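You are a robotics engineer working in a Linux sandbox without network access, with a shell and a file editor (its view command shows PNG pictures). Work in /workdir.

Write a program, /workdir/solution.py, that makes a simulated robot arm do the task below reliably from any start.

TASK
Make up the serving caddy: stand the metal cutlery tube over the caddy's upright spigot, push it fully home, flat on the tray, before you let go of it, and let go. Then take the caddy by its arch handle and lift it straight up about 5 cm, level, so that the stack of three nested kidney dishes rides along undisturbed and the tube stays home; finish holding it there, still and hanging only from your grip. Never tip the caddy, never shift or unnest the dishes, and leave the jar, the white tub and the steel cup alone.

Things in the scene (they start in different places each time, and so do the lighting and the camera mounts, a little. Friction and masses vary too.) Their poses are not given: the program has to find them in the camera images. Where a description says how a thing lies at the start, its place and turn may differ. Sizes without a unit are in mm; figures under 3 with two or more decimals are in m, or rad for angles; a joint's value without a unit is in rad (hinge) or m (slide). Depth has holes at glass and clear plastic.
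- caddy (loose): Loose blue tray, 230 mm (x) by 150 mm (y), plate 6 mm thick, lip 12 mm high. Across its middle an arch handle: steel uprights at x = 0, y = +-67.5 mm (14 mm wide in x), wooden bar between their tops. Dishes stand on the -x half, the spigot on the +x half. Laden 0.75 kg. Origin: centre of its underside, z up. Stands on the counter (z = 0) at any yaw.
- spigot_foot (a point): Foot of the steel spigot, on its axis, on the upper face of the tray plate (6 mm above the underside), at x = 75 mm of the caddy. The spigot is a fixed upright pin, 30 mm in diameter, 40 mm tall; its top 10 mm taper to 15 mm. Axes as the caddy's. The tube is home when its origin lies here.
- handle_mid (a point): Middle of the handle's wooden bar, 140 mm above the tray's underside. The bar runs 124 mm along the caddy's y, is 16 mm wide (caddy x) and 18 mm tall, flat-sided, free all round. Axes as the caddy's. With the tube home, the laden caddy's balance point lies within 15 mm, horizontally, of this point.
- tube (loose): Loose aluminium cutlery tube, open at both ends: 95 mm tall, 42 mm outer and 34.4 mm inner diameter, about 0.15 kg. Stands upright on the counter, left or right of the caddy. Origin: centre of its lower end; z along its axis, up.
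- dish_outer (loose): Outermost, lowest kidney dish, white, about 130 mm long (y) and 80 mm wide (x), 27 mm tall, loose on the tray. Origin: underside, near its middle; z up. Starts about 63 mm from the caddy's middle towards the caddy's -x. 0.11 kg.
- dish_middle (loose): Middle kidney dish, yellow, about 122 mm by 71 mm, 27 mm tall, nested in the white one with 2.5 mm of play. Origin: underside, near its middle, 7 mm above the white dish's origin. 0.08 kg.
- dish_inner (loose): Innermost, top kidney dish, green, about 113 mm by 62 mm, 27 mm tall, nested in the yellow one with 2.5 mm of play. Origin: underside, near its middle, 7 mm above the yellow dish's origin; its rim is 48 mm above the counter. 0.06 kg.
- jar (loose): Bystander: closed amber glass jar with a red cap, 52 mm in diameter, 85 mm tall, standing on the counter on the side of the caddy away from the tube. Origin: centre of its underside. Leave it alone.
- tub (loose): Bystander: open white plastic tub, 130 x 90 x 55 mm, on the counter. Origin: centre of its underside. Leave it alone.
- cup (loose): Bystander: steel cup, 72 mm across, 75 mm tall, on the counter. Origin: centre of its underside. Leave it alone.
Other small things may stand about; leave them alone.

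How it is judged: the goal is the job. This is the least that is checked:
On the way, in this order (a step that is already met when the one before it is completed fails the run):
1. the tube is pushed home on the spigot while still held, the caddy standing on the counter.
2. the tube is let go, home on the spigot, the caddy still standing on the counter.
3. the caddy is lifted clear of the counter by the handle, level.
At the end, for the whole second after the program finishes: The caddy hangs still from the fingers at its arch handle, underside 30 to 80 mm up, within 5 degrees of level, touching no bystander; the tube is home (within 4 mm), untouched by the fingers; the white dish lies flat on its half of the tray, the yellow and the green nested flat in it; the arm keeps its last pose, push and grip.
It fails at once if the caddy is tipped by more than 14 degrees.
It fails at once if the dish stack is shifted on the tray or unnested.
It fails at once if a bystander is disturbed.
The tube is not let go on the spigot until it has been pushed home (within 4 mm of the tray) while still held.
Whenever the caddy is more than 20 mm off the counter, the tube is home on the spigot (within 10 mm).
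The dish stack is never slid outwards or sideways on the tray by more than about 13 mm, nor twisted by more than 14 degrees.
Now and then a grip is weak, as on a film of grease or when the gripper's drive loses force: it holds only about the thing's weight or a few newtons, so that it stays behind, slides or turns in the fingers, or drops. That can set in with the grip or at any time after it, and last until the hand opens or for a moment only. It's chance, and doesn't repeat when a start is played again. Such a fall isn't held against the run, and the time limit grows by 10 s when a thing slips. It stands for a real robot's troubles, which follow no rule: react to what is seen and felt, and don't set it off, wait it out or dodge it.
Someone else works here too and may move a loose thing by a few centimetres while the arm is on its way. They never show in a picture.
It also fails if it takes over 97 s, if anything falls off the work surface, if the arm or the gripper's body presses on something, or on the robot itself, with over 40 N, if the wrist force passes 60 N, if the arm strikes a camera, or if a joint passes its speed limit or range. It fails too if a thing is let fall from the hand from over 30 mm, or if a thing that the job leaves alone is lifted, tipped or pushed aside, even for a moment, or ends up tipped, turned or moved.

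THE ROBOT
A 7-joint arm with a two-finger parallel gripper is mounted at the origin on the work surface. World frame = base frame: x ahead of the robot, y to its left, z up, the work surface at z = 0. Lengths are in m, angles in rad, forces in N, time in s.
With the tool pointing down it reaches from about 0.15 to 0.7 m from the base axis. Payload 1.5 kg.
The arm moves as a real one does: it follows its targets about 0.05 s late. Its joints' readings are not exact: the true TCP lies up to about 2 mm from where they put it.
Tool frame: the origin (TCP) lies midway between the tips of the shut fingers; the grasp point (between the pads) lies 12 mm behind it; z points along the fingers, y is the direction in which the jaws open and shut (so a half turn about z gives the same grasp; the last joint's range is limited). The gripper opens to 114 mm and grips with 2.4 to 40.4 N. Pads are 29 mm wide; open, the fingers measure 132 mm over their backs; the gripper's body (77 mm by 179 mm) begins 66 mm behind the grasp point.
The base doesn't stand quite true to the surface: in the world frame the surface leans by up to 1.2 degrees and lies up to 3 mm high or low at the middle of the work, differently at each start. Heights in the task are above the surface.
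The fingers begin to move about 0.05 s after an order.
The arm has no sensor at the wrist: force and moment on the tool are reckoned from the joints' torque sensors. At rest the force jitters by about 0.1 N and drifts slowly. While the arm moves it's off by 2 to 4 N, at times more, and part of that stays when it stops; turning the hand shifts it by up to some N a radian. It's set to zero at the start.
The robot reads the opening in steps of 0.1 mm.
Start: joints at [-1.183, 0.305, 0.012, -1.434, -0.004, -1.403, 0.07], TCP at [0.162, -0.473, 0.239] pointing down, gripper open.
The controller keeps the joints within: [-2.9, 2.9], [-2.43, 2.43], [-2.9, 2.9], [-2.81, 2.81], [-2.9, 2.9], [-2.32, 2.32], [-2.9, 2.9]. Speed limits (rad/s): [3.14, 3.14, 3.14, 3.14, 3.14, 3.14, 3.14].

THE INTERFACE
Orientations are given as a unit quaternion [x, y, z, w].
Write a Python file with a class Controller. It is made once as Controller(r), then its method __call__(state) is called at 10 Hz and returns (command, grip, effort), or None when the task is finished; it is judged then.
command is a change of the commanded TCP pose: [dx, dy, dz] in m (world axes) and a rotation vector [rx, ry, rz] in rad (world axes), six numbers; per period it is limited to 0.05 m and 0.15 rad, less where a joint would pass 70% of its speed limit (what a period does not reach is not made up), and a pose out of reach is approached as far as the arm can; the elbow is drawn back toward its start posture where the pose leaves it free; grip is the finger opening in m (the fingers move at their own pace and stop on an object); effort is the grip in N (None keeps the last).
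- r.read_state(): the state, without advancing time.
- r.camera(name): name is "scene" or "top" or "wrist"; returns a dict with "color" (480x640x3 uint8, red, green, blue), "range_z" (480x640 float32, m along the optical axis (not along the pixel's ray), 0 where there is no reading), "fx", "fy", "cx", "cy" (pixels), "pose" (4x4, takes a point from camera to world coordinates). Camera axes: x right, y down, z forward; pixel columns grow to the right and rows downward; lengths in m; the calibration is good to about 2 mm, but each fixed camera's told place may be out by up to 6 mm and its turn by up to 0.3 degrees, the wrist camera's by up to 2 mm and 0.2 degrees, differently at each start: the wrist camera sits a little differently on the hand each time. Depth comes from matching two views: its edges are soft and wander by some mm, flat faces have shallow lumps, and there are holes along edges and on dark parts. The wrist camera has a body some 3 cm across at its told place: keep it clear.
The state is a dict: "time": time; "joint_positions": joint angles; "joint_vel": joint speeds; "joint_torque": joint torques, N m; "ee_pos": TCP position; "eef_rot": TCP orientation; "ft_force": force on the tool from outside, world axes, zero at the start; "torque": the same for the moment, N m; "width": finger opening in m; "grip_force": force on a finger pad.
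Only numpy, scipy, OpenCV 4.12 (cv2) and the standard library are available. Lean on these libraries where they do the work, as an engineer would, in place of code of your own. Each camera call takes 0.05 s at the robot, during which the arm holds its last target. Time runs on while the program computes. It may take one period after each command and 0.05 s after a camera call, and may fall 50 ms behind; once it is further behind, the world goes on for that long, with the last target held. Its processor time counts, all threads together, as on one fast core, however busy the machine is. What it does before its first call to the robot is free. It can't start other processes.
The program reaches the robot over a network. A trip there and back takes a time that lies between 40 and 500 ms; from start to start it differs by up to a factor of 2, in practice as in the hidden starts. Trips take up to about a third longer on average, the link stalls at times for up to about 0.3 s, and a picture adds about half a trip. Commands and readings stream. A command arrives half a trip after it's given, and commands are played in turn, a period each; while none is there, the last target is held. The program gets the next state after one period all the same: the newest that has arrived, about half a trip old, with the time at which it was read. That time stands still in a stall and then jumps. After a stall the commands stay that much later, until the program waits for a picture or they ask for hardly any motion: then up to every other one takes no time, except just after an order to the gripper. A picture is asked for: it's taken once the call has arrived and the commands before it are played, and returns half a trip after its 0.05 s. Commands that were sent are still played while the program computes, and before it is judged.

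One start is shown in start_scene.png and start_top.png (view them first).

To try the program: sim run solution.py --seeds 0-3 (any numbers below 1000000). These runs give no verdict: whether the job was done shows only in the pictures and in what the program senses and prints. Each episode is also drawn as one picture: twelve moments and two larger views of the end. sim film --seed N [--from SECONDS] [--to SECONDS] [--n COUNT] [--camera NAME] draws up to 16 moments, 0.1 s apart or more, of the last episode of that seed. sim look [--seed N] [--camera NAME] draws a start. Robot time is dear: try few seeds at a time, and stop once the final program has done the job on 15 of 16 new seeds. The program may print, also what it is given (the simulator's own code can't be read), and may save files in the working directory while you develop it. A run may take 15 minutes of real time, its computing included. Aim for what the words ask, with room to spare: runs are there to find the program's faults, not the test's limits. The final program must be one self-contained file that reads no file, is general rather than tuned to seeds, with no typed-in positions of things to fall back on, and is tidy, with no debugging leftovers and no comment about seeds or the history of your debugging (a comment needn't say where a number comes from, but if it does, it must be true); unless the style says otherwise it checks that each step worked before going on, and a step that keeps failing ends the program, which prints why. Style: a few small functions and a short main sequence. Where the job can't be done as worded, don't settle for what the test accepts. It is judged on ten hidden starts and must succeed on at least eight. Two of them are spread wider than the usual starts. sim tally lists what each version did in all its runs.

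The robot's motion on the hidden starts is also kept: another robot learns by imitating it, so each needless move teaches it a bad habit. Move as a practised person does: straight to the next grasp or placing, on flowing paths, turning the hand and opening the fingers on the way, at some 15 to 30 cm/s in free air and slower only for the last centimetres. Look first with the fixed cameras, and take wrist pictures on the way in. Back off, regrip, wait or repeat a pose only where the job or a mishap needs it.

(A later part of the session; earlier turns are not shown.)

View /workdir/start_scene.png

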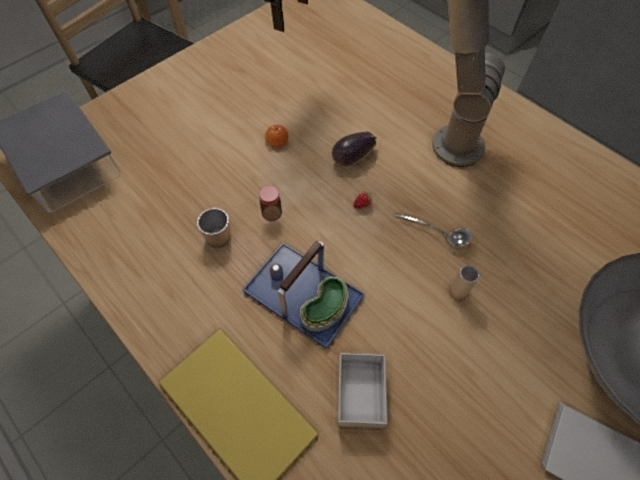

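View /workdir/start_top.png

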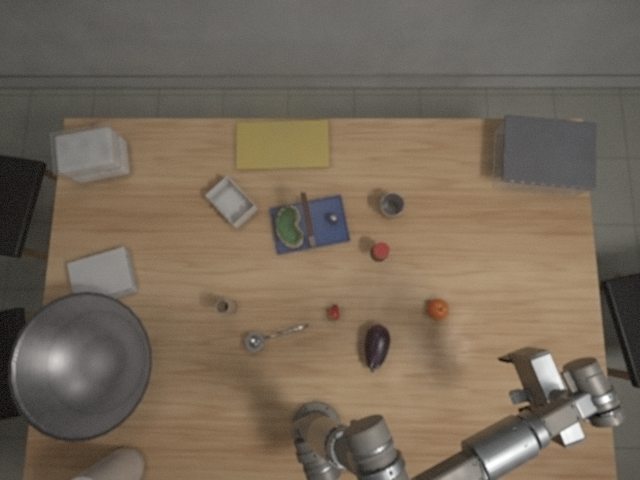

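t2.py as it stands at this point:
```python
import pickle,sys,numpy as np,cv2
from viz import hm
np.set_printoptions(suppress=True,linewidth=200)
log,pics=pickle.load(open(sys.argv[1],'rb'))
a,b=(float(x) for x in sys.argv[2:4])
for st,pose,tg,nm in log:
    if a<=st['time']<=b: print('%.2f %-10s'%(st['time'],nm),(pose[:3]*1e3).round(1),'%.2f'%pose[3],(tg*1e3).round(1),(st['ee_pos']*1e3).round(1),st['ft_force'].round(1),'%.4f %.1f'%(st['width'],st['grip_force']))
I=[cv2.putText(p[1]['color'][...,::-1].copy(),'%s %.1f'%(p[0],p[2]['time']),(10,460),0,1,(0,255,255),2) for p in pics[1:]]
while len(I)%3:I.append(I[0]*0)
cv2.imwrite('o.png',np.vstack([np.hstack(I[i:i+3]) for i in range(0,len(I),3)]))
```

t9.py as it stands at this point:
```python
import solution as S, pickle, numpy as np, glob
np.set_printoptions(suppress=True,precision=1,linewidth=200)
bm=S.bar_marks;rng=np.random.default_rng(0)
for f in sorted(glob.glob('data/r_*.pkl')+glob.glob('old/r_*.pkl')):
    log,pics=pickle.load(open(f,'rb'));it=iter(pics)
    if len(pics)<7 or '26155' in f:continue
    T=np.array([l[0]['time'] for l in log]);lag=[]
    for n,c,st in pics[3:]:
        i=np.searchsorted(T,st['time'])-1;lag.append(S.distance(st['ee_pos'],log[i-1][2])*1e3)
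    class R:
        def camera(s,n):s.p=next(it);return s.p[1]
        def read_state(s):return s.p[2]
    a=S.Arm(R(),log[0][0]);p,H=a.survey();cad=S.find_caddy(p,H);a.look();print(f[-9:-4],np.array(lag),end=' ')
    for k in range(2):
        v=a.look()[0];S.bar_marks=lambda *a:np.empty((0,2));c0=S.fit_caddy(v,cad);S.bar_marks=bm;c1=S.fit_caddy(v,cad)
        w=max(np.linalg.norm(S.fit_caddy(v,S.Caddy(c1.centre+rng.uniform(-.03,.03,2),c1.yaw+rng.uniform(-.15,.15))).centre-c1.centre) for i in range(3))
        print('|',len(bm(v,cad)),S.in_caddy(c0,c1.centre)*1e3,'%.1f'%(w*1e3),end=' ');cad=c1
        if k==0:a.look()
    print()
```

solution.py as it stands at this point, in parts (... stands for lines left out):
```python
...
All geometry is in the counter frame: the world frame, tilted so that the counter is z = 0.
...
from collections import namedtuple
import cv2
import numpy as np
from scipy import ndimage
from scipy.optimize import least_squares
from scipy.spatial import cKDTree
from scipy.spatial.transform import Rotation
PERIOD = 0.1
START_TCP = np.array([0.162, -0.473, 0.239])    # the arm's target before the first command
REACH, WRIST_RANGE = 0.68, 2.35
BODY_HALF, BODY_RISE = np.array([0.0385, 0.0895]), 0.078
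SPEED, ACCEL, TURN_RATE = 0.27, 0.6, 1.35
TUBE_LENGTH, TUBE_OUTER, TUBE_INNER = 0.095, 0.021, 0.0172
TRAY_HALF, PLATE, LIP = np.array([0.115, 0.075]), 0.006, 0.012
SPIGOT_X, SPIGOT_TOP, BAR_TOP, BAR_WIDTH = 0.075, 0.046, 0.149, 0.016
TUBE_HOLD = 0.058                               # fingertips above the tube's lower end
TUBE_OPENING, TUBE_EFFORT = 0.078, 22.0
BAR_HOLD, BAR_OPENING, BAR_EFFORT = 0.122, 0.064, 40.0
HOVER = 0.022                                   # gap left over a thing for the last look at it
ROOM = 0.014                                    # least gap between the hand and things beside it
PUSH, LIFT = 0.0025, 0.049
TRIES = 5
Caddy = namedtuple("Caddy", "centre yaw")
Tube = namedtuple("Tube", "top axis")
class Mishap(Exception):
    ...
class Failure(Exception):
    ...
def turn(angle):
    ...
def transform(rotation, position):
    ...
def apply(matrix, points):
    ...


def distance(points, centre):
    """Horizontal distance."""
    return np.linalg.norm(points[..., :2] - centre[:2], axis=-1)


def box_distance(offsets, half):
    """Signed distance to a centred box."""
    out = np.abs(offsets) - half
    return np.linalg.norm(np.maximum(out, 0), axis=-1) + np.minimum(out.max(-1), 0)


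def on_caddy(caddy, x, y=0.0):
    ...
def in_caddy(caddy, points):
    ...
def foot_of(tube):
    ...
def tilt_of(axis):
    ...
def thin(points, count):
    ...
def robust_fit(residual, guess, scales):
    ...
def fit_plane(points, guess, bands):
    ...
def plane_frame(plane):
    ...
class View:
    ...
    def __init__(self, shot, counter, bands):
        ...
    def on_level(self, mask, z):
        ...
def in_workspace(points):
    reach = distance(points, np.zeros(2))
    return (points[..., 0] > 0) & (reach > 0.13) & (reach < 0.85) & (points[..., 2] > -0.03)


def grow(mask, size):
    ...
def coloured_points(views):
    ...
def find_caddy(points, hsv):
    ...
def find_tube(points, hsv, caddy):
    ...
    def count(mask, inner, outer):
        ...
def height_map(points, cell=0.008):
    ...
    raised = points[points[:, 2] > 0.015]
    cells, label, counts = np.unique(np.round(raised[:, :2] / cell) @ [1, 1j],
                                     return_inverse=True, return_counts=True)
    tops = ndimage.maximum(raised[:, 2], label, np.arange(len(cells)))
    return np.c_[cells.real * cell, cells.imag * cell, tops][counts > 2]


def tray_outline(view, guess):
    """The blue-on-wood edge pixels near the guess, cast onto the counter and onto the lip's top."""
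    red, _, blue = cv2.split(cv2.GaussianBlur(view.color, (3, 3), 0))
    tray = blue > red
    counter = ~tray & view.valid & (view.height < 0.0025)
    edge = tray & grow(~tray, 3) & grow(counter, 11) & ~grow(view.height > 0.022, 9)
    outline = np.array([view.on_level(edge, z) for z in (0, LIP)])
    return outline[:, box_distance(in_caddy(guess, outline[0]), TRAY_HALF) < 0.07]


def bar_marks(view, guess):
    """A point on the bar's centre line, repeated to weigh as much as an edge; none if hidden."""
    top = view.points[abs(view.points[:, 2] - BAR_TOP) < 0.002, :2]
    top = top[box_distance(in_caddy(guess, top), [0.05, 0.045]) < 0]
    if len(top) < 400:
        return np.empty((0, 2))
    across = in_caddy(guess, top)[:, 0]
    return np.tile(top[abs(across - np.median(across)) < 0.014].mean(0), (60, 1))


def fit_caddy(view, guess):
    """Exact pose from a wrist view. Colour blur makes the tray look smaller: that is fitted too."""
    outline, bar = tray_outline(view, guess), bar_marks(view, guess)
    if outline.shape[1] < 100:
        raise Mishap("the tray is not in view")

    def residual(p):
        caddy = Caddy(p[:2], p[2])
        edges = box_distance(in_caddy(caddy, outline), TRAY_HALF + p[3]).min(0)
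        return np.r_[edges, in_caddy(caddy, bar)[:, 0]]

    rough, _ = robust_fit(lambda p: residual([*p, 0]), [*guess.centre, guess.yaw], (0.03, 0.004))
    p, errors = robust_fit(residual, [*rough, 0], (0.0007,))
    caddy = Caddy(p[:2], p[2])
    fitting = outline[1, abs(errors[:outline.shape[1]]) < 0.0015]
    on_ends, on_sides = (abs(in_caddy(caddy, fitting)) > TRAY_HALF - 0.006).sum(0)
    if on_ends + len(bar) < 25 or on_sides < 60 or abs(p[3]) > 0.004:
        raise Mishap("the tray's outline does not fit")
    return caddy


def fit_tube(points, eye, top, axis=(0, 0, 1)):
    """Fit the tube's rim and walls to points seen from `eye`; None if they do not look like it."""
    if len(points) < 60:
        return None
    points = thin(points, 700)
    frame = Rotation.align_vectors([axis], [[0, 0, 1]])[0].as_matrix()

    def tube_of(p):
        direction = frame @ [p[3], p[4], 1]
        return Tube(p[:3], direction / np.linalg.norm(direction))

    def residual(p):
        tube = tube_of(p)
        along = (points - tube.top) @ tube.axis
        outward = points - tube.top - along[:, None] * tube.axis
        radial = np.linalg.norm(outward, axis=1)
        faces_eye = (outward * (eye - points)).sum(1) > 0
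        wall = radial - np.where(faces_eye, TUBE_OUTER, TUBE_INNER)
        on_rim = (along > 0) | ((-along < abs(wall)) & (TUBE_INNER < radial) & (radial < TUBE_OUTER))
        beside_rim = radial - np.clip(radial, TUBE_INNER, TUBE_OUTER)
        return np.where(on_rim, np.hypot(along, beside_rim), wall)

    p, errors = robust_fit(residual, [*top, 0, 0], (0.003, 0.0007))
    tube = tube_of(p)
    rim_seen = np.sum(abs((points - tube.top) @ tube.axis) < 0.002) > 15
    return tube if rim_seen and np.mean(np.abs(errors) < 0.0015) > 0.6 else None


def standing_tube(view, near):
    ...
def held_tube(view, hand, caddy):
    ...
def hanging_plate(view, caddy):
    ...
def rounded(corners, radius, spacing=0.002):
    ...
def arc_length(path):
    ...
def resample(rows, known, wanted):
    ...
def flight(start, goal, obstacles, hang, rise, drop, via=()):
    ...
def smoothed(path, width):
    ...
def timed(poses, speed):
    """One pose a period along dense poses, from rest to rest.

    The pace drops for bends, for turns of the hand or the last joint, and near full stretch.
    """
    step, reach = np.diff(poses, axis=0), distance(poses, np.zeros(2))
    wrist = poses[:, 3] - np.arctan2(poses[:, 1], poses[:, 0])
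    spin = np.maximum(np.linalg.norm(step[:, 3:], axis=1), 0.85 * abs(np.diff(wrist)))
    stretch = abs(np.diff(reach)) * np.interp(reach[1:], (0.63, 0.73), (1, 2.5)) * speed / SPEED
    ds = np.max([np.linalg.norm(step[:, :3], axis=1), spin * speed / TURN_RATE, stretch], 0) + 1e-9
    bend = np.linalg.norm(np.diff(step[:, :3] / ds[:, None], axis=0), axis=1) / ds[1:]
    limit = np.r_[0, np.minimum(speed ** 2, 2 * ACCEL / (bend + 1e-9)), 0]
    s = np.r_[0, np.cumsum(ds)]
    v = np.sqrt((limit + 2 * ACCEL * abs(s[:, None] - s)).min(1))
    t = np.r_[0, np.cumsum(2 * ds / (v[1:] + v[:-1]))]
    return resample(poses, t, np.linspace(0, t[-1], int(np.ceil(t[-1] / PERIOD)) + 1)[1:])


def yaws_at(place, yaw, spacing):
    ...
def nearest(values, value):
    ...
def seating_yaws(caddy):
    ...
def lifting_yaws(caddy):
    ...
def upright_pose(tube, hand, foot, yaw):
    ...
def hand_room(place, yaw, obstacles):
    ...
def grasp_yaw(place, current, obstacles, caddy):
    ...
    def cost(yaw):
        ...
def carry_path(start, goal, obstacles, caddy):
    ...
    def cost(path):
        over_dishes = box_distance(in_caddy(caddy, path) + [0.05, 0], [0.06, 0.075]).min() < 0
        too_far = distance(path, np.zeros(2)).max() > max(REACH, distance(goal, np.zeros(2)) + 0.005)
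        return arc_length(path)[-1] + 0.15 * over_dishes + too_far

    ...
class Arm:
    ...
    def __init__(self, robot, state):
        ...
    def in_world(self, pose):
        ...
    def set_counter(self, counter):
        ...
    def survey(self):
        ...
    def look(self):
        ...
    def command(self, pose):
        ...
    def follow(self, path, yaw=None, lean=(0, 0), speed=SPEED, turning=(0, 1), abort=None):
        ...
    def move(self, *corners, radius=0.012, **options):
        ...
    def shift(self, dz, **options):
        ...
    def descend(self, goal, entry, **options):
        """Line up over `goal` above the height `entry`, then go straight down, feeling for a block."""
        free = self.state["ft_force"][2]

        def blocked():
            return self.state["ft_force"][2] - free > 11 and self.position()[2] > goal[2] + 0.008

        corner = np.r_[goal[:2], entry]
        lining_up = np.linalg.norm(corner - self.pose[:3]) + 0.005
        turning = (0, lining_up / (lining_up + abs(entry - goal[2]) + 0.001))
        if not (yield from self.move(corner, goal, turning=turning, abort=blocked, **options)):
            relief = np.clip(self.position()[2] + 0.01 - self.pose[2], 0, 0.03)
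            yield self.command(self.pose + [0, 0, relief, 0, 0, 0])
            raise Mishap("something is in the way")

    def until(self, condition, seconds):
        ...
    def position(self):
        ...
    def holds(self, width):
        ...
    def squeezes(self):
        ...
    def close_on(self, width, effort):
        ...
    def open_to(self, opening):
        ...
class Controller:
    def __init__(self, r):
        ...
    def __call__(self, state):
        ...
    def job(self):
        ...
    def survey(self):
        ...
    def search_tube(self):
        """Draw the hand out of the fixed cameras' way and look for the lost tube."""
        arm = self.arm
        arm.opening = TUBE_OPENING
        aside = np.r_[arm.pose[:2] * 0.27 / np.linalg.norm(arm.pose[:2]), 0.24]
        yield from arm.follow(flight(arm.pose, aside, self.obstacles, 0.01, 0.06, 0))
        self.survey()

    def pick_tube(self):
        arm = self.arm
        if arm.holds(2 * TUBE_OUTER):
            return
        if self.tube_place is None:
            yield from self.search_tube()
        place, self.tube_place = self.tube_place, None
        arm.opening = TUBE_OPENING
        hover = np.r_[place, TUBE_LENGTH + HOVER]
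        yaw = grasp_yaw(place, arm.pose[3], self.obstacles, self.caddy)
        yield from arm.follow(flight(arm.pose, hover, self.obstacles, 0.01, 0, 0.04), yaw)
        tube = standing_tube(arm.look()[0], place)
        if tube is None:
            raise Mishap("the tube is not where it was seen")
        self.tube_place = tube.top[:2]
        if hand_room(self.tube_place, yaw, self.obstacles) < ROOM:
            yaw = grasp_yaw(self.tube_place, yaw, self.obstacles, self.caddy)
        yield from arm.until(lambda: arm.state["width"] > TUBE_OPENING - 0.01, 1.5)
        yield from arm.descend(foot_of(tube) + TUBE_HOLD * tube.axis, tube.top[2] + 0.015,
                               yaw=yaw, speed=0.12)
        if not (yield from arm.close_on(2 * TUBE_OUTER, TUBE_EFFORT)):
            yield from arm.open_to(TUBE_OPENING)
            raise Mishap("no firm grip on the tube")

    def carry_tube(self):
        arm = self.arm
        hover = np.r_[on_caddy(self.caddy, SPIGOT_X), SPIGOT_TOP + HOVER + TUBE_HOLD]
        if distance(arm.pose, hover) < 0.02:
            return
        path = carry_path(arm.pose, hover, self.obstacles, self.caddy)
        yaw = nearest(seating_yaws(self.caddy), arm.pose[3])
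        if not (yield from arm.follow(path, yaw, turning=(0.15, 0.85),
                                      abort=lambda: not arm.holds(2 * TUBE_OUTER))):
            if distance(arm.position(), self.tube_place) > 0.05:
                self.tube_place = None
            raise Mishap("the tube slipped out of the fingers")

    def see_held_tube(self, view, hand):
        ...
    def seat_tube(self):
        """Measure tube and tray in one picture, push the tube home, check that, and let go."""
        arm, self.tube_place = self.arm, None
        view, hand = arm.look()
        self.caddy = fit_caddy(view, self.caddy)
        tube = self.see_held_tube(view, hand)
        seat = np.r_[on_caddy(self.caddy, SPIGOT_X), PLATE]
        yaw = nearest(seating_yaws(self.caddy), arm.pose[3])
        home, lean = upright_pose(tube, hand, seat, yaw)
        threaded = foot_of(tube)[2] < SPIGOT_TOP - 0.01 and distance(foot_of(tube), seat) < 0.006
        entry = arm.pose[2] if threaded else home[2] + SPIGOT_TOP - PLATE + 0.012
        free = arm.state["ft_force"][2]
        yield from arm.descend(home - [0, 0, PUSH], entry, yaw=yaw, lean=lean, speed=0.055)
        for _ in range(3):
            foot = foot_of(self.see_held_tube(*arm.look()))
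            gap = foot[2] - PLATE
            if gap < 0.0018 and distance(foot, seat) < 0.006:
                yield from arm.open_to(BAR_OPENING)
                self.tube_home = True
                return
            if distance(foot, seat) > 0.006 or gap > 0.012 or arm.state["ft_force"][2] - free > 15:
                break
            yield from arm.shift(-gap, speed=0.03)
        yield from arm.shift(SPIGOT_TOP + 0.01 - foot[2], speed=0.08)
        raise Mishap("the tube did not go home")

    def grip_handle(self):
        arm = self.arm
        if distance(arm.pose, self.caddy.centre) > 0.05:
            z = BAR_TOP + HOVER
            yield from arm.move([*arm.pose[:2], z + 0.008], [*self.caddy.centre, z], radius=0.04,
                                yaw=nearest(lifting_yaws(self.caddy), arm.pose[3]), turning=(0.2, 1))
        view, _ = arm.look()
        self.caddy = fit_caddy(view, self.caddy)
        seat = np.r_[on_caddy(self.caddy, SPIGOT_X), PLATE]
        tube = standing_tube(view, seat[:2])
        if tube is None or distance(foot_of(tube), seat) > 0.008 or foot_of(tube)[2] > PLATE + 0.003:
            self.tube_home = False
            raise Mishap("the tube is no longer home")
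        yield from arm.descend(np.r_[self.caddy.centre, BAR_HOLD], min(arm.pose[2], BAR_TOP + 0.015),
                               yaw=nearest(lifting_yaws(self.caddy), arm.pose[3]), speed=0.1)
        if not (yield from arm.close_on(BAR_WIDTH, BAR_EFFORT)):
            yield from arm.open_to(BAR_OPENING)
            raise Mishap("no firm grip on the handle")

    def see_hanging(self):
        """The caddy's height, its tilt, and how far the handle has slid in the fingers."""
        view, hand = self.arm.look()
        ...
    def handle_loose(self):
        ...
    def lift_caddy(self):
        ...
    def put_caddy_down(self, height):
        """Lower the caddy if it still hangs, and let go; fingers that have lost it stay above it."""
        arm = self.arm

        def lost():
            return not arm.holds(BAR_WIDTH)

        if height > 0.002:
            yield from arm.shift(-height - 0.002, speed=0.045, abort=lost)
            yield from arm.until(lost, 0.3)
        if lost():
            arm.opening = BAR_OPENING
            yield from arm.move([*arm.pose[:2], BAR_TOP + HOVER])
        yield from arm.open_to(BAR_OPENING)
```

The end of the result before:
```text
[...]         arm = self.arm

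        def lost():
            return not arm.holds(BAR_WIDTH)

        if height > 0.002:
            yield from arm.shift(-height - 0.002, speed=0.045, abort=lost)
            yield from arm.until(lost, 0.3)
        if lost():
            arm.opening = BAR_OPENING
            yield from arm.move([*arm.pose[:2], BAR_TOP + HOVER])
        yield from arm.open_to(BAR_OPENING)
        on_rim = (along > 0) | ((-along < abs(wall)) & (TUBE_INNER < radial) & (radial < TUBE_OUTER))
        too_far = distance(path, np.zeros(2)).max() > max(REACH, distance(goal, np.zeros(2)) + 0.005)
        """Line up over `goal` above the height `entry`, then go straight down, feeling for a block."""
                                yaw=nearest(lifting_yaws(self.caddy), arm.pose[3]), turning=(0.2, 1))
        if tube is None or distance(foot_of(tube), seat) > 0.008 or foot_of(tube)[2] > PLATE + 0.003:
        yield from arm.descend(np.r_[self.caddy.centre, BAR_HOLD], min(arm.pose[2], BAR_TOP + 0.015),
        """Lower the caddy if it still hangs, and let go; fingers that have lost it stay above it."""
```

```bash
cd /workdir; python3 t2.py data/r_3793.pkl 6.6 11
```

View /workdir/o.png

```text
6.62 carry_tube [ 458.4 -121.7  128.9] -1.43 [ 458.6 -119.1  133. ] [ 460.  -115.8  180.5] [ 1.1 -0.9 -1.3] 0.0419 22.0
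6.73 carry_tube [ 458.4 -121.7  126. ] -1.43 [ 458.6 -119.1  130.1] [ 459.7 -116.9  160. ] [ 1.6 -1.  -2.2] 0.0419 22.0
6.83 seat_tube  [ 459.3 -124.5  126. ] -1.43 [ 459.5 -121.8  129.7] [ 458.7 -119.5  146.3] [ 2.  -2.  -1.4] 0.0419 22.0
7.22 seat_tube  [ 460.9 -129.5  125.2] -1.42 [ 461.1 -126.9  129. ] [ 459.5 -119.3  130.5] [-0.5 -1.9 -1.4] 0.0419 22.0
7.33 seat_tube  [ 462.5 -134.6  124.4] -1.40 [ 462.7 -132.   128.3] [ 459.3 -119.3  130.1] [-0.1 -1.1 -0.6] 0.0419 22.0
7.42 seat_tube  [ 464.2 -139.7  123.6] -1.39 [ 464.4 -137.1  127.7] [ 458.4 -120.5  128.3] [-0.1  0.5 -1.5] 0.0419 22.0
7.53 seat_tube  [ 465.8 -144.8  122.9] -1.37 [ 466.  -142.2  127. ] [ 457.8 -124.1  127. ] [-0.6  0.8  0.2] 0.0419 22.0
7.62 seat_tube  [ 467.4 -149.9  122.1] -1.36 [ 467.6 -147.3  126.3] [ 461.3 -131.   126.8] [-1.   0.3 -0.6] 0.0419 22.0
7.72 seat_tube  [ 469.1 -155.   121.3] -1.34 [ 469.3 -152.4  125.6] [ 464.4 -136.8  126.6] [-0.3  0.3 -1.9] 0.0419 22.0
7.83 seat_tube  [ 470.7 -160.1  120.5] -1.32 [ 470.9 -157.5  124.9] [ 466.1 -142.1  126.1] [ 0.6 -0.3 -2.2] 0.0419 22.0
7.92 seat_tube  [ 472.3 -165.2  119.7] -1.30 [ 472.5 -162.6  124.2] [ 467.6 -147.3  125.6] [ 0.5  0.6 -1. ] 0.0419 22.0
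8.03 seat_tube  [ 474.  -170.3  118.9] -1.29 [ 474.2 -167.7  123.6] [ 469.2 -152.5  125. ] [ 0.9 -0.4 -0.5] 0.0419 22.0
8.12 seat_tube  [ 475.6 -175.3  118.2] -1.27 [ 475.8 -172.8  122.9] [ 470.7 -157.8  124.4] [-0.   0.7 -1.6] 0.0419 22.0
8.22 seat_tube  [ 477.2 -180.4  117.4] -1.26 [ 477.4 -177.9  122.2] [ 472.2 -163.1  123.8] [ 0.6 -0.1 -2.5] 0.0419 22.0
8.32 seat_tube  [ 478.9 -185.5  116.6] -1.24 [ 479.1 -183.   121.5] [ 473.7 -168.5  123.1] [ 0.6  0.2 -1.7] 0.0419 22.0
8.42 seat_tube  [ 480.4 -190.4  114.9] -1.23 [ 480.6 -188.   120. ] [ 475.1 -173.1  122.5] [ 0.5  0.7 -0.8] 0.0419 22.0
8.53 seat_tube  [ 481.7 -194.2  111.4] -1.22 [ 481.9 -191.9  116.5] [ 476.9 -178.1  121.7] [ 0.3  0.9 -2.3] 0.0419 22.0
8.62 seat_tube  [ 482.3 -196.1  106.4] -1.22 [ 482.4 -193.8  111.6] [ 478.6 -183.   121. ] [ 1.   0.7 -1.9] 0.0419 22.0
8.72 seat_tube  [ 482.4 -196.4  101. ] -1.22 [ 482.5 -194.3  106.2] [ 480.  -187.7  119.5] [ 0.4  0.1 -1.2] 0.0419 22.0
8.82 seat_tube  [ 482.4 -196.4   95.6] -1.22 [ 482.5 -194.4  100.8] [ 481.3 -191.3  116.5] [-0.5  1.9 -0.6] 0.0419 22.0
8.88 seat_tube  [ 482.4 -196.4   90.2] -1.22 [ 482.5 -194.5   95.4] [ 482.2 -192.7  114. ] [0.5 0.  0.2] 0.0419 22.0
8.88 seat_tube  [ 482.4 -196.4   84.8] -1.22 [ 482.5 -194.6   90. ] [ 482.2 -192.7  114. ] [0.5 0.  0.2] 0.0419 22.0
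9.12 seat_tube  [ 482.4 -196.4   79.4] -1.22 [ 482.5 -194.7   84.6] [ 484.9 -194.9  106.6] [ 0.  -0.3 -0. ] 0.0419 22.0
9.22 seat_tube  [ 482.4 -196.4   74. ] -1.22 [ 482.5 -194.8   79.2] [ 483.7 -194.9  105.8] [1.5 1.1 0. ] 0.0419 22.0
9.32 seat_tube  [ 482.4 -196.4   68.6] -1.22 [ 482.5 -194.9   73.8] [ 482.  -195.1  100.3] [ 0.1  0.7 -0.4] 0.0419 22.0
9.43 seat_tube  [ 482.4 -196.4   63.3] -1.22 [ 482.5 -195.    68.4] [ 481.8 -195.    94.4] [-0.1 -1.  -0.8] 0.0419 22.0
9.53 seat_tube  [ 482.4 -196.4   60.4] -1.22 [ 482.5 -195.1   65.6] [ 482.  -194.9   88.9] [-1.6  0.2 -1.8] 0.0419 22.0
9.62 seat_tube  [ 482.4 -196.4   60.4] -1.22 [ 482.5 -195.1   65.6] [ 482.1 -194.9   83.4] [ 1.3 -0.8 -0.8] 0.0419 22.0
10.19 seat_tube  [ 482.4 -196.4   60.4] -1.22 [ 482.5 -195.1   65.6] [ 482.2 -195.    64.8] [ 0.2  0.5 -0.2] 0.0419 22.0
10.30 seat_tube  [ 482.4 -196.4   60.4] -1.22 [ 482.5 -195.1   65.6] [ 482.2 -195.    64.8] [0.5 0.7 0.2] 0.0419 22.0
10.40 grip_handle [ 482.4 -196.4   63.2] -1.22 [ 482.5 -195.    68.4] [ 481.9 -195.2   64.9] [-0.3 -0.7  1.6] 0.0480 0.2
10.50 grip_handle [ 482.4 -196.4   71.4] -1.22 [ 482.5 -194.9   76.6] [ 482.  -195.3   64.9] [ 1.4 -0.8  1.4] 0.0588 0.1
10.60 grip_handle [ 482.4 -196.4   85.2] -1.22 [ 482.5 -194.6   90.3] [ 482.  -195.    64.9] [ 1.4 -1.2  0.1] 0.0633 0.1
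10.69 grip_handle [ 482.4 -196.4   98.4] -1.21 [ 482.5 -194.3  103.6] [ 480.9 -194.6   65. ] [0.7 0.3 0.2] 0.0640 0.0
10.80 grip_handle [ 482.4 -196.4  108.9] -1.13 [ 482.5 -194.1  114. ] [ 480.1 -194.1   72.1] [ 1.7 -0.5 -1.9] 0.0640 0.0
10.89 grip_handle [ 482.4 -196.4  120. ] -1.03 [ 482.6 -193.9  125.1] [ 481.5 -194.4   85.2] [ 0.4  0.1 -1.4] 0.0640 0.0
10.99 grip_handle [ 482.4 -196.4  131.4] -0.90 [ 482.6 -193.7  136.5] [ 482.1 -194.8   99.2] [ 1.2 -0.7  0.8] 0.0640 0.0
```

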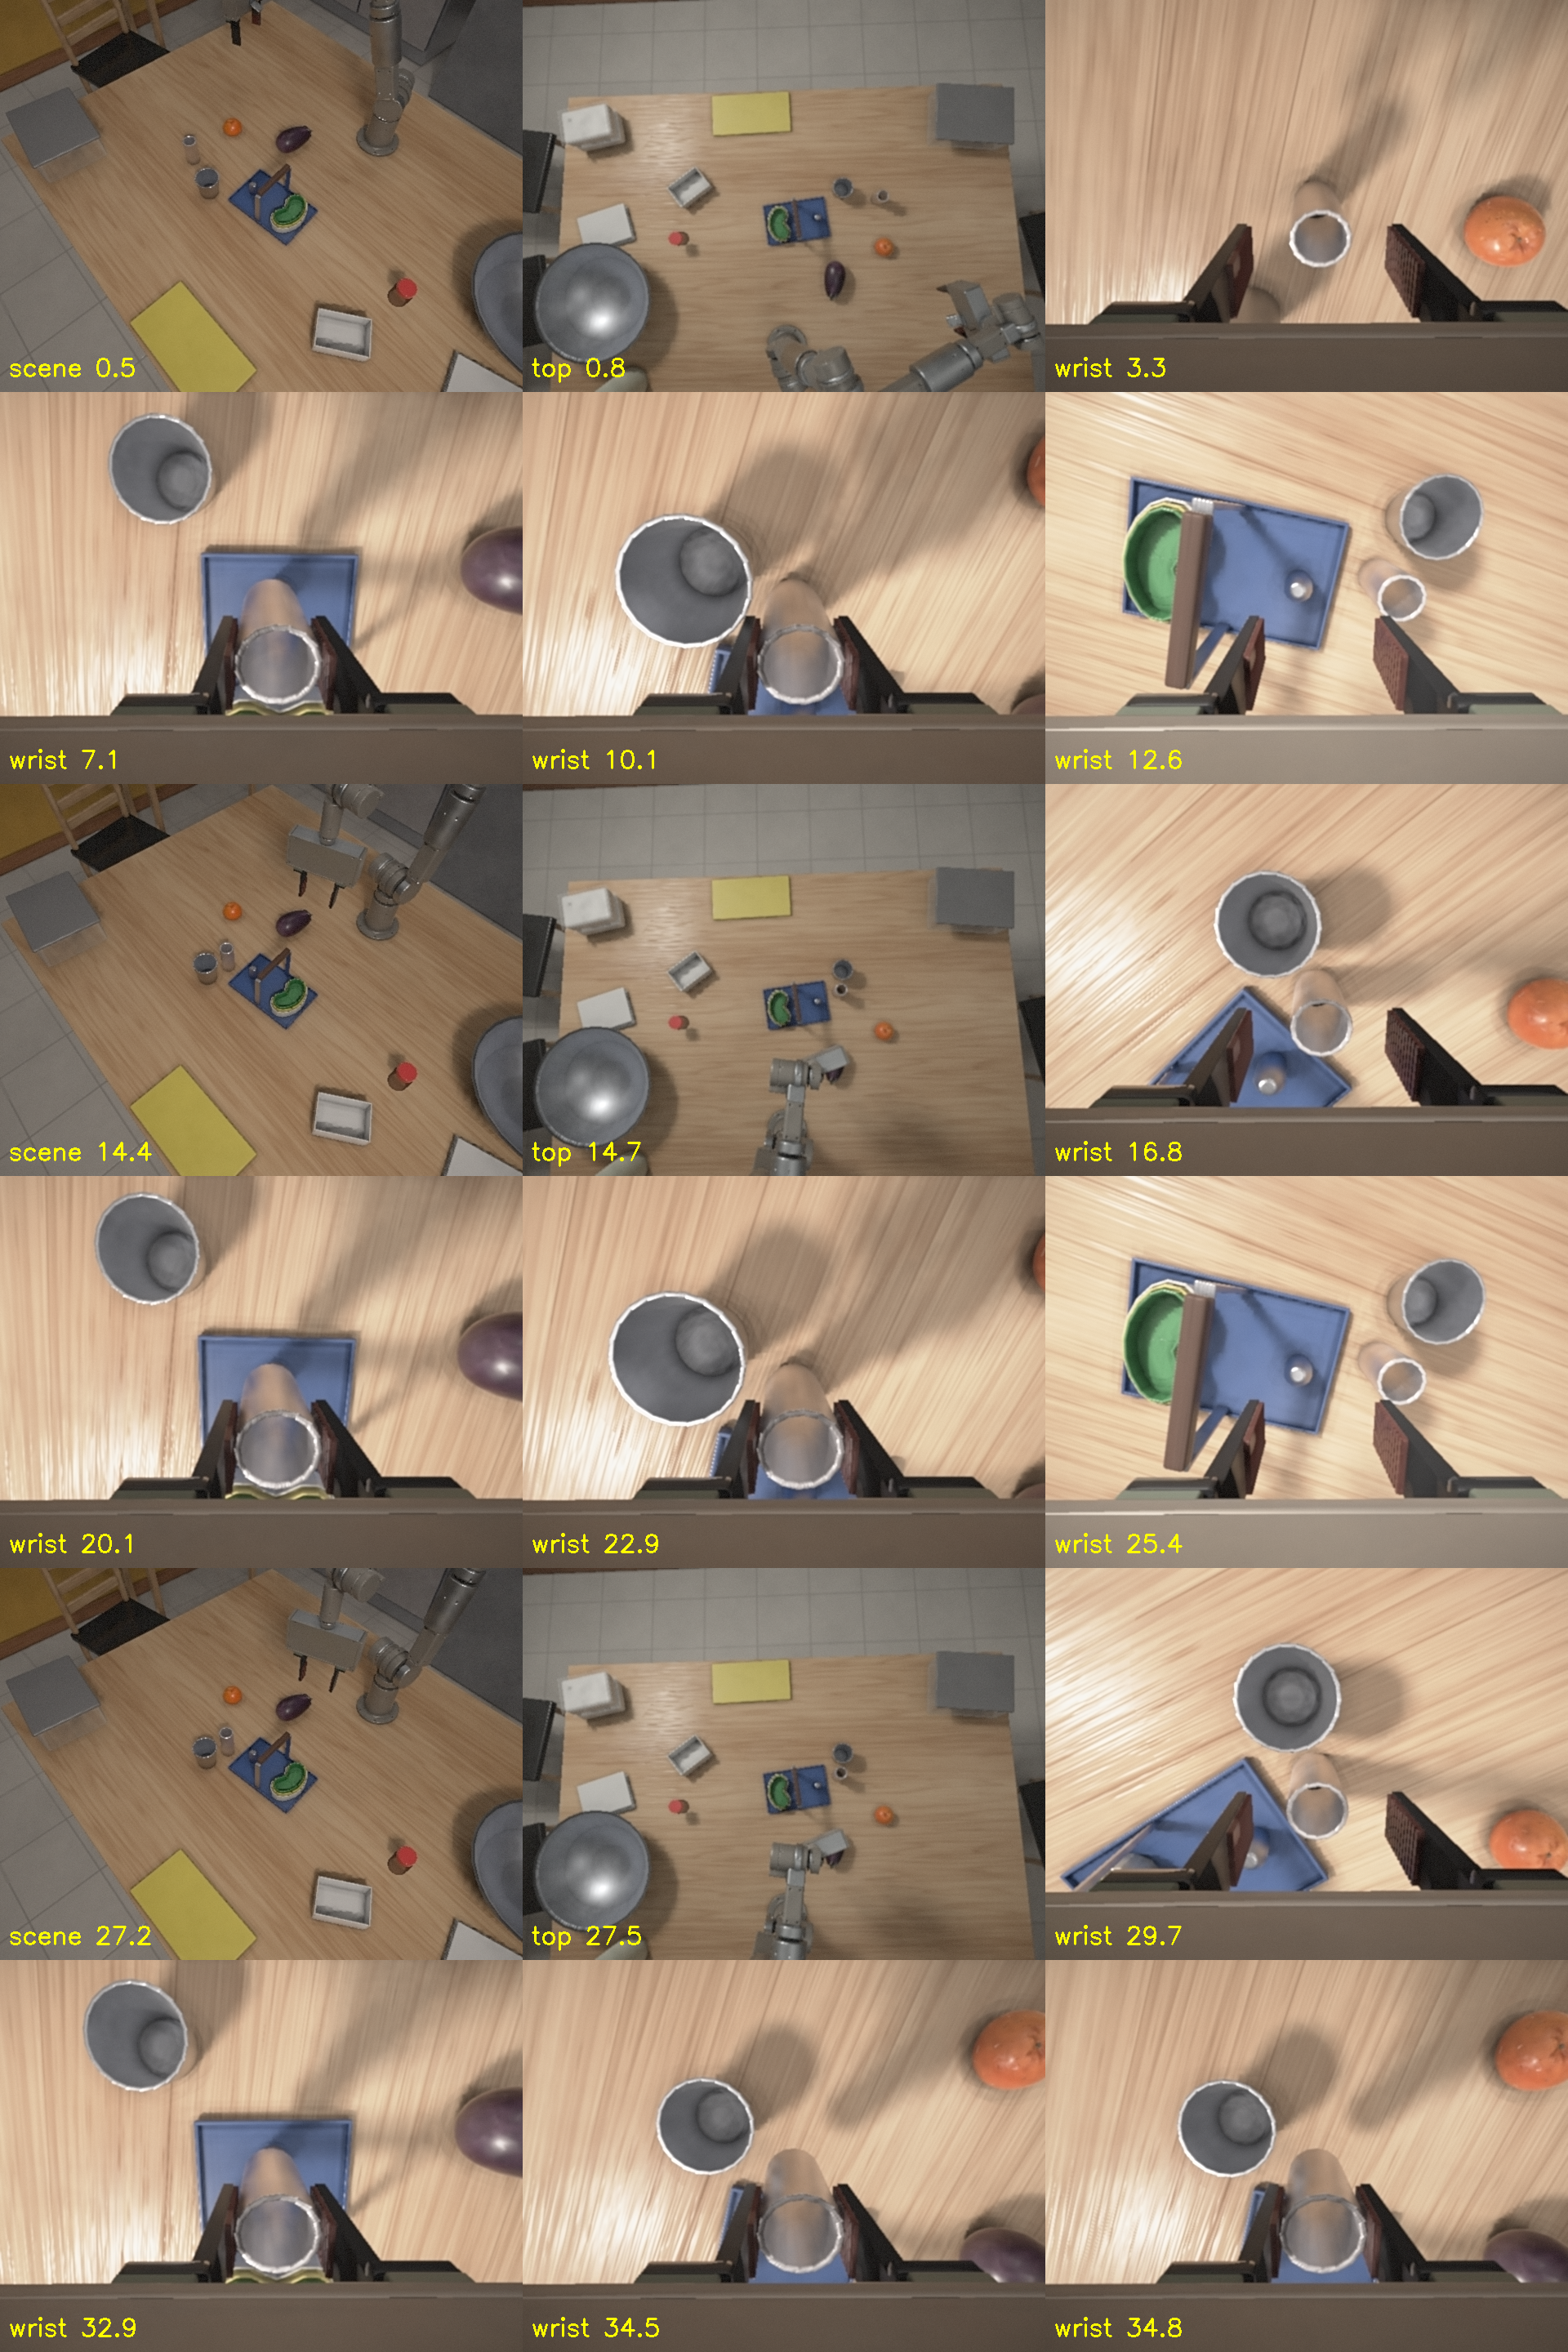

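```bash
cd /workdir; cat > t10.py <<'E'
import solution as S, pickle, numpy as np, cv2
log,pics=pickle.load(open('data/r_3793.pkl','rb'));it=iter(pics)
class R:
    def camera(s,n):s.p=next(it);return s.p[1]
    def read_state(s):return s.p[2]
a=S.Arm(R(),log[0][0]);p,H=a.survey();cad=S.find_caddy(p,H);a.look();v=a.look()[0];print(cad,len(S.bar_marks(v,cad)))
o=S.tray_outline(v,cad)[0];im=np.zeros((480,640,3),'u1')
for q in S.in_caddy(cad,o):cv2.circle(im,(int(320-q[1]*1500),int(300-q[0]*1500)),1,(0,255,0))
cv2.imwrite('o.png',np.hstack([v.color[...,::-1],im]));print(S.fit_caddy(v,cad))
E
python3 t10.py; cp o.png o15.png
python3 - <<'E'
s=open('solution.py').read()
def rep(a,b,new):
    global s
    i=s.index(a);j=s.index(b,i) if b else len(s);s=s[:i]+new+s[j:]
def sub(a,b):
    global s
    assert a in s,a;s=s.replace(a,b)
rep("def tray_outline","    outline = np.array([view.on_level",'''def tray_outline(view, guess):
    """Pixels where raised blue meets the counter, cast onto the counter and onto the lip's top."""
    red, _, blue = cv2.split(cv2.GaussianBlur(view.color, (3, 3), 0).astype(np.int16))
    tray = blue > red + 4
    counter = ~tray & view.valid & (view.height < 0.0025)
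    edge = (tray & grow(~tray, 3) & grow(counter, 11) & grow(tray & (view.height > 0.005), 7)
            & ~grow(view.height > 0.022, 9))
''')
sub('''    if on_ends + len(bar) < 25 or on_sides < 60 or abs(p[3]) > 0.004:
        raise Mishap("the tray's outline does not fit")
''','''    inside = view.points[box_distance(in_caddy(caddy, view.points), TRAY_HALF) < -0.005, 2]
    covered = np.mean(inside[inside < 0.02] > PLATE / 2) > 0.95
    if not covered or on_ends + len(bar) < 25 or on_sides < 60 or abs(p[3]) > 0.004:
        raise Mishap("the tray's outline does not fit")
''')
sub("if gap < 0.0018 and distance","if abs(gap) < 0.002 and distance")
sub("if distance(foot, seat) > 0.006 or gap > 0.012 or arm.state[\"ft_force\"][2] - free > 15:","pressing = arm.state[\"ft_force\"][2] - free > 15\n            if pressing or distance(foot, seat) > 0.006 or not 0 < gap < 0.012:")
open('solution.py','w').write(s)
E
python3 t10.py; sed -i "s/if len(pics)<7 or '26155' in f:continue/if len(pics)<7 or f[-8:-4] in ('6155','6278'):continue/" t9.py
cat > t11.py <<'E'
import solution as S, pickle, numpy as np, glob
np.set_printoptions(suppress=True,precision=1,linewidth=200)
src=open('solution.py').read();g=dict(S.__dict__)
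exec(src[src.index('def fit_caddy'):src.index('def fit_tube')].replace('    if not covered','    print("|",on_ends,on_sides,len(bar),"%.1f in%.2f cov%.3f"%(p[3]*1e3,len(fitting)/outline.shape[1],np.mean(inside[inside<.02]>.003)),end=" ")\n    if not covered'),g)
rng=np.random.default_rng(0)
for f in sorted(glob.glob('data/r_*.pkl')+glob.glob('old/r_*.pkl')):
    log,pics=pickle.load(open(f,'rb'));it=iter(pics)
    if len(pics)<7 or f[-8:-4] in ('6155','6278'):continue
    class R:
        def camera(s,n):s.p=next(it);return s.p[1]
        def read_state(s):return s.p[2]
    a=S.Arm(R(),log[0][0]);p,H=a.survey();cad=S.find_caddy(p,H);a.look();print(f[-9:-4],end=' ')
    for k in range(1 if '3793' in f else 2):
        v=a.look()[0];c1=g['fit_caddy'](v,cad)
        w=max(np.linalg.norm(S.fit_caddy(v,S.Caddy(c1.centre+rng.uniform(-.03,.03,2),c1.yaw+rng.uniform(-.15,.15))).centre-c1.centre) for i in range(3))
        print(S.in_caddy(cad,c1.centre)*1e3,'%.1f'%(w*1e3),end=' ');cad=c1
        if k==0:a.look()
    print()
E
python3 t11.py
```

View /workdir/o15.png

```text
Caddy(centre=array([ 0.44787058, -0.0474121 ]), yaw=np.float64(4.853900106745311)) 0
Caddy(centre=array([ 0.45622585, -0.12688387]), yaw=np.float64(5.059745425446474))
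Caddy(centre=array([ 0.44787058, -0.0474121 ]), yaw=np.float64(4.853900106745311)) 0
Caddy(centre=array([ 0.43905216, -0.04124407]), yaw=np.float64(4.83906111109417))
_1660 | 214 262 0 -0.8 in1.00 cov1.000 [ 0.2 -6.9] 0.0 | 271 341 60 -1.1 in1.00 cov1.000 [2.8 1.3] 0.0 
_2750 | 218 267 0 -0.9 in1.00 cov1.000 [ 3.3 -4.8] 0.0 | 261 314 0 -0.8 in1.00 cov1.000 [-0.5 -0.5] 0.0 
_3793 | 212 237 0 -1.4 in1.00 cov1.000 [-7.4 -7.9] 0.0 
13923 | 24 429 60 -1.5 in0.98 cov1.000 [-0.7  7.4] 0.0 | 218 340 60 -1.8 in0.96 cov1.000 [ 0.9 -1.2] 0.0 
13926 | 211 261 0 -1.5 in1.00 cov1.000 [ 4.5 -0.1] 0.0 | 196 320 60 -1.6 in1.00 cov1.000 [1.8 2.2] 0.0 
13927 | 29 461 60 -0.9 in1.00 cov1.000 [ 6.2 -4.1] 0.0 | 245 341 60 -1.1 in1.00 cov1.000 [-3.3 -0.1] 0.0 
13928 | 37 461 60 -1.2 in1.00 cov1.000 [3.4 4.9] 0.0 | 224 324 60 -1.3 in1.00 cov1.000 [ 0.8 -0.1] 0.0 
15956 | 211 254 0 -1.7 in0.98 cov1.000 [-0.8 -4.8] 0.0 | 198 344 60 -1.8 in1.00 cov1.000 [1.9 1.3] 0.0 
16002 | 217 257 0 -1.0 in1.00 cov1.000 [-0.4 -3.3] 0.0 | 260 348 60 -1.2 in1.00 cov1.000 [ 2.2 -1.3] 0.0 
16067 | 39 446 60 -1.1 in1.00 cov1.000 [1.9 1.4] 0.0 | 30 458 60 -1.0 in1.00 cov1.000 [-1.5 -0.5] 0.0 
17013 | 221 250 0 -1.8 in1.00 cov1.000 [-0.  -5.3] 0.0 | 198 317 60 -1.8 in1.00 cov1.000 [-0.7 -1.6] 0.0 
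18040 | 220 247 0 -1.4 in1.00 cov1.000 [-2.2  5. ] 0.0 | 262 318 60 -1.9 in1.00 cov1.000 [2.1 1.3] 0.0 
18850 | 218 247 0 -0.3 in1.00 cov1.000 [-7. -1.] 0.0 | 237 344 60 -0.5 in1.00 cov1.000 [ 3. -2.] 0.0 
28070 | 38 441 60 -1.4 in1.00 cov1.000 [0.8 2. ] 0.0 | 258 329 60 -1.7 in1.00 cov1.000 [-1.5  0.1] 0.0 
29157 | 222 264 0 -1.4 in1.00 cov1.000 [3.2 0.7] 0.0 | 254 336 60 -1.3 in1.00 cov1.000 [-2.8 -0.6] 0.0 
30201 | 38 453 60 -1.3 in1.00 cov1.000 [-2.6 -3.3] 0.1 | 26 468 60 -1.2 in1.00 cov1.000 [ 1.8 -0.5] 0.0 
31249 | 214 264 0 -1.4 in1.00 cov1.000 [ 0.5 -0.7] 0.0 | 267 339 60 -1.7 in1.00 cov1.000 [ 1.7 -2.8] 0.0 
_5350 | 214 252 0 -0.8 in1.00 cov1.000 [-4.8 -0.7] 0.0 | 199 333 60 -1.2 in1.00 cov1.000 [1.9 0.3] 0.0 
_5351 | 28 475 60 -1.2 in1.00 cov1.000 [-0.8  0.6] 0.0 | 256 338 60 -1.8 in1.00 cov1.000 [-0.2  0.4] 0.0 
_5352 | 212 262 0 -1.4 in1.00 cov1.000 [ 0.5 -0.3] 0.0 | 247 365 60 -1.6 in1.00 cov1.000 [ 2.8 -1.2] 0.0 
_5354 | 217 247 0 -1.1 in1.00 cov1.000 [-1.2 -0.3] 0.0 | 200 328 60 -1.5 in1.00 cov1.000 [-1.3 -1.4] 0.0 
_7010 | 40 436 60 -1.7 in1.00 cov1.000 [-0.   6.7] 0.0 | 268 318 60 -2.0 in1.00 cov1.000 [-1.  -0.2] 0.0 
_7034 | 221 262 0 -0.6 in1.00 cov1.000 [ 0.  -3.2] 0.0 | 220 318 60 -0.6 in1.00 cov1.000 [2.3 0.9] 0.0 
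_7059 | 37 465 60 -1.5 in1.00 cov1.000 [0.9 5.4] 0.1 | 276 326 60 -1.6 in1.00 cov1.000 [-0.7  1. ] 0.0 
_7062 | 26 432 60 -1.5 in0.98 cov1.000 [-0.6  7.4] 0.0 | 222 343 60 -1.8 in0.93 cov1.000 [ 0.9 -1.2] 0.0
```

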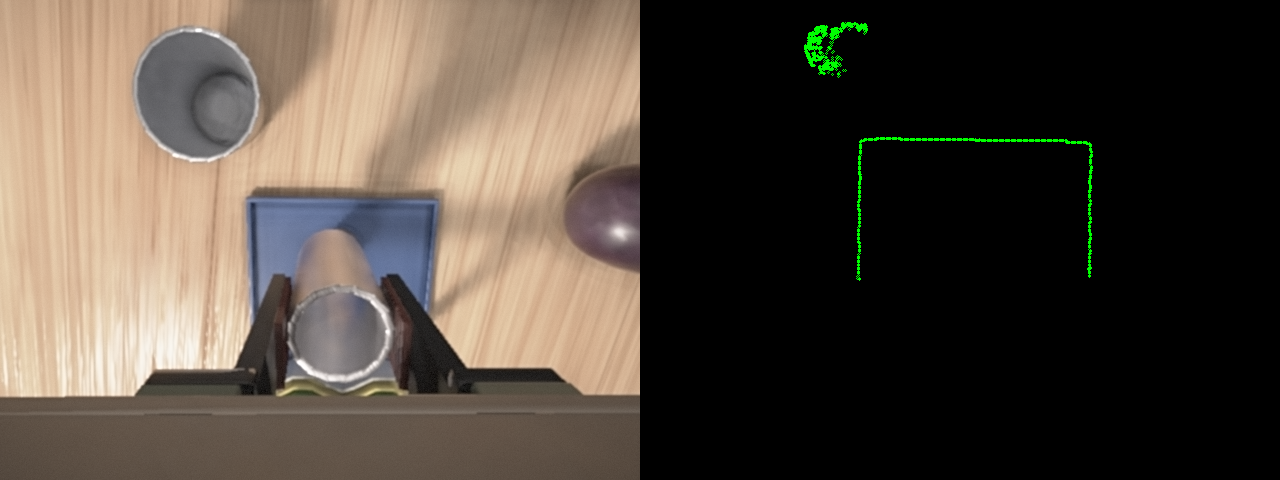

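```bash
cd /workdir; python3 - <<'E'
s=open('solution.py').read()
def rep(a,b,new):
    global s
    i=s.index(a);j=s.index(b,i) if b else len(s);s=s[:i]+new+s[j:]
def sub(a,b):
    global s
    assert a in s,a;s=s.replace(a,b)
rep("    edge = (tray & grow","    outline = np.array([view","""    near_lip = grow((blue > 1.15 * red) & (view.height > 0.005), 7)
    edge = tray & grow(~tray, 3) & near_lip & grow(counter, 11) & ~grow(view.height > 0.022, 9)
""")
rep("    rough, _ = robust_fit(lambda p","    p, errors = robust_fit(residual, [*rough","""    fits = [robust_fit(lambda p: residual([*p, 0]), [*guess.centre, guess.yaw], scales)
            for scales in ((0.004,), (0.03, 0.004))]
    rough, _ = max(fits, key=lambda fit: np.sum(abs(fit[1]) < 0.003))
""")
sub("""        on_rim = (along > 0) | ((-along < abs(wall)) & (TUBE_INNER < radial) & (radial < TUBE_OUTER))
        beside_rim = radial - np.clip(radial, TUBE_INNER, TUBE_OUTER)
""","""        beside_rim = radial - np.clip(radial, TUBE_INNER, TUBE_OUTER)
        on_rim = (along > 0) | ((-along < abs(wall)) & (beside_rim == 0))
""")
sub("too_far = distance(path, np.zeros(2)).max() > max(REACH, distance(goal, np.zeros(2)) + 0.005)","too_far = reach_of(path).max() > max(REACH, reach_of(goal) + 0.005)")
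sub("def box_distance",'''def reach_of(points):
    """Distance from the base axis."""
    return np.hypot(points[..., 0], points[..., 1])


def box_distance''')
sub("distance(points, np.zeros(2))","reach_of(points)");sub("distance(poses, np.zeros(2))","reach_of(poses)");sub("np.linalg.norm(arm.pose[:2])","reach_of(arm.pose)")
sub("Line up over `goal` above the height `entry`, then go straight down, feeling for a block.","Line up over `goal` at the height `entry`, then go down, feeling for a block.")
sub("Lower the caddy if it still hangs, and let go; fingers that have lost it stay above it.","Lower the caddy if it still hangs, and let go; an empty hand stays above the bar.")
rep("    def grip_handle","        if not (yield from arm.close_on(BAR",'''    def grip_handle(self):
        """Swing over the handle, see that the tube is still home, and take the bar's middle."""
        arm = self.arm
        if distance(arm.pose, self.caddy.centre) > 0.05:
            z, yaw = BAR_TOP + HOVER, nearest(lifting_yaws(self.caddy), arm.pose[3])
            yield from arm.move([*arm.pose[:2], z + 0.008], [*self.caddy.centre, z], radius=0.04,
                                yaw=yaw, turning=(0.2, 1))
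        view, _ = arm.look()
        self.caddy = fit_caddy(view, self.caddy)
        seat = on_caddy(self.caddy, SPIGOT_X)
        tube = standing_tube(view, seat)
        if not tube or distance(foot_of(tube), seat) > 0.008 or foot_of(tube)[2] > PLATE + 0.003:
            self.tube_home = False
            raise Mishap("the tube is no longer home")
        entry, yaw = min(arm.pose[2], BAR_TOP + 0.015), nearest(lifting_yaws(self.caddy), arm.pose[3])
        yield from arm.descend(np.r_[self.caddy.centre, BAR_HOLD], entry, yaw=yaw, speed=0.1)
''')
sub("        entry, yaw = min(arm.pose[2], BAR_TOP + 0.015), nearest(lifting_yaws(self.caddy), arm.pose[3])\n","        entry = min(arm.pose[2], BAR_TOP + 0.015)\n        yaw = nearest(lifting_yaws(self.caddy), arm.pose[3])\n")
sub("    def pick_tube(self):\n",'    def pick_tube(self):\n        """Fly over the tube, look again in case it was moved, and grip it from above."""\n')
sub("    def carry_tube(self):\n",'    def carry_tube(self):\n        """Bring the tube over the spigot. One that is lost as it is lifted stays where it stood."""\n'.replace("One that is lost as it is lifted stays where it stood.","If it is lost at once, it is still where it stood."))
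open('solution.py','w').write(s)
E
awk 'length>100' solution.py; python3 t11.py | cut -c1-130
```

```text
_1660 | 214 262 0 -0.8 in1.00 cov1.000 [ 0.2 -6.9] 0.0 | 271 341 60 -1.1 in1.00 cov1.000 [2.8 1.3] 0.0 
_2750 | 218 267 0 -0.9 in1.00 cov1.000 [ 3.3 -4.8] 0.0 | 261 314 0 -0.8 in1.00 cov1.000 [-0.5 -0.5] 0.0 
_3793 | 212 237 0 -1.4 in1.00 cov1.000 [-7.4 -7.9] 0.0 
13923 | 20 420 60 -1.5 in1.00 cov1.000 [-0.6  7.4] 0.0 | 68 313 60 -1.5 in0.98 cov1.000 [ 0.7 -1.3] 0.1 
13926 | 211 261 0 -1.5 in1.00 cov1.000 [ 4.5 -0.1] 0.0 | 196 320 60 -1.6 in1.00 cov1.000 [1.8 2.2] 0.0 
13927 | 29 461 60 -0.9 in1.00 cov1.000 [ 6.2 -4.1] 0.0 | 245 341 60 -1.1 in1.00 cov1.000 [-3.3 -0.1] 0.0 
13928 | 37 461 60 -1.2 in1.00 cov1.000 [3.4 4.9] 0.0 | 224 324 60 -1.3 in1.00 cov1.000 [ 0.8 -0.1] 0.0 
15956 | 211 254 0 -1.7 in0.98 cov1.000 [-0.8 -4.8] 0.0 | 196 344 60 -1.8 in1.00 cov1.000 [1.8 1.3] 0.0 
16002 | 217 257 0 -1.0 in1.00 cov1.000 [-0.4 -3.3] 0.0 | 260 348 60 -1.2 in1.00 cov1.000 [ 2.2 -1.3] 0.0 
16067 | 39 441 60 -1.1 in1.00 cov1.000 [1.9 1.4] 0.0 | 30 434 60 -1.0 in1.00 cov1.000 [-1.5 -0.4] 0.0 
17013 | 221 250 0 -1.8 in1.00 cov1.000 [-0.  -5.3] 0.0 | 198 317 60 -1.8 in1.00 cov1.000 [-0.7 -1.6] 0.0 
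18040 | 220 247 0 -1.4 in1.00 cov1.000 [-2.2  5. ] 0.0 | 262 317 60 -1.9 in1.00 cov1.000 [2.1 1.3] 0.0 
18850 | 218 247 0 -0.3 in1.00 cov1.000 [-7. -1.] 0.0 | 237 344 60 -0.5 in1.00 cov1.000 [ 3. -2.] 0.0 
28070 | 38 441 60 -1.4 in1.00 cov1.000 [0.8 2. ] 0.0 | 255 329 60 -1.7 in1.00 cov1.000 [-1.5  0.2] 0.0 
29157 | 222 264 0 -1.4 in1.00 cov1.000 [3.2 0.7] 0.0 | 254 336 60 -1.3 in1.00 cov1.000 [-2.8 -0.6] 0.0 
30201 | 38 453 60 -1.3 in1.00 cov1.000 [-2.6 -3.3] 0.1 | 26 468 60 -1.2 in1.00 cov1.000 [ 1.8 -0.5] 0.0 
31249 | 214 264 0 -1.4 in1.00 cov1.000 [ 0.5 -0.7] 0.0 | 267 339 60 -1.7 in1.00 cov1.000 [ 1.7 -2.8] 0.0 
_5350 | 214 252 0 -0.8 in1.00 cov1.000 [-4.8 -0.7] 0.0 | 199 333 60 -1.2 in1.00 cov1.000 [1.9 0.3] 0.0 
_5351 | 28 475 60 -1.2 in1.00 cov1.000 [-0.8  0.6] 0.0 | 256 338 60 -1.8 in1.00 cov1.000 [-0.2  0.4] 0.0 
_5352 | 212 262 0 -1.4 in1.00 cov1.000 [ 0.5 -0.3] 0.0 | 247 365 60 -1.6 in1.00 cov1.000 [ 2.8 -1.2] 0.0 
_5354 | 217 247 0 -1.1 in1.00 cov1.000 [-1.2 -0.3] 0.0 | 200 328 60 -1.5 in1.00 cov1.000 [-1.3 -1.4] 0.0 
_7010 | 40 436 60 -1.7 in1.00 cov1.000 [-0.   6.7] 0.0 | 268 318 60 -2.0 in1.00 cov1.000 [-1.  -0.2] 0.0 
_7034 | 221 262 0 -0.6 in1.00 cov1.000 [ 0.  -3.2] 0.0 | 220 318 60 -0.6 in1.00 cov1.000 [2.3 0.9] 0.0 
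_7059 | 37 465 60 -1.5 in1.00 cov1.000 [0.9 5.4] 0.1 | 276 326 60 -1.6 in1.00 cov1.000 [-0.7  1. ] 0.0 
_7062 | 22 422 60 -1.5 in1.00 cov1.000 [-0.6  7.4] 0.0 | 69 323 60 -1.5 in0.97 cov1.000 [ 0.7 -1.3] 0.0
```

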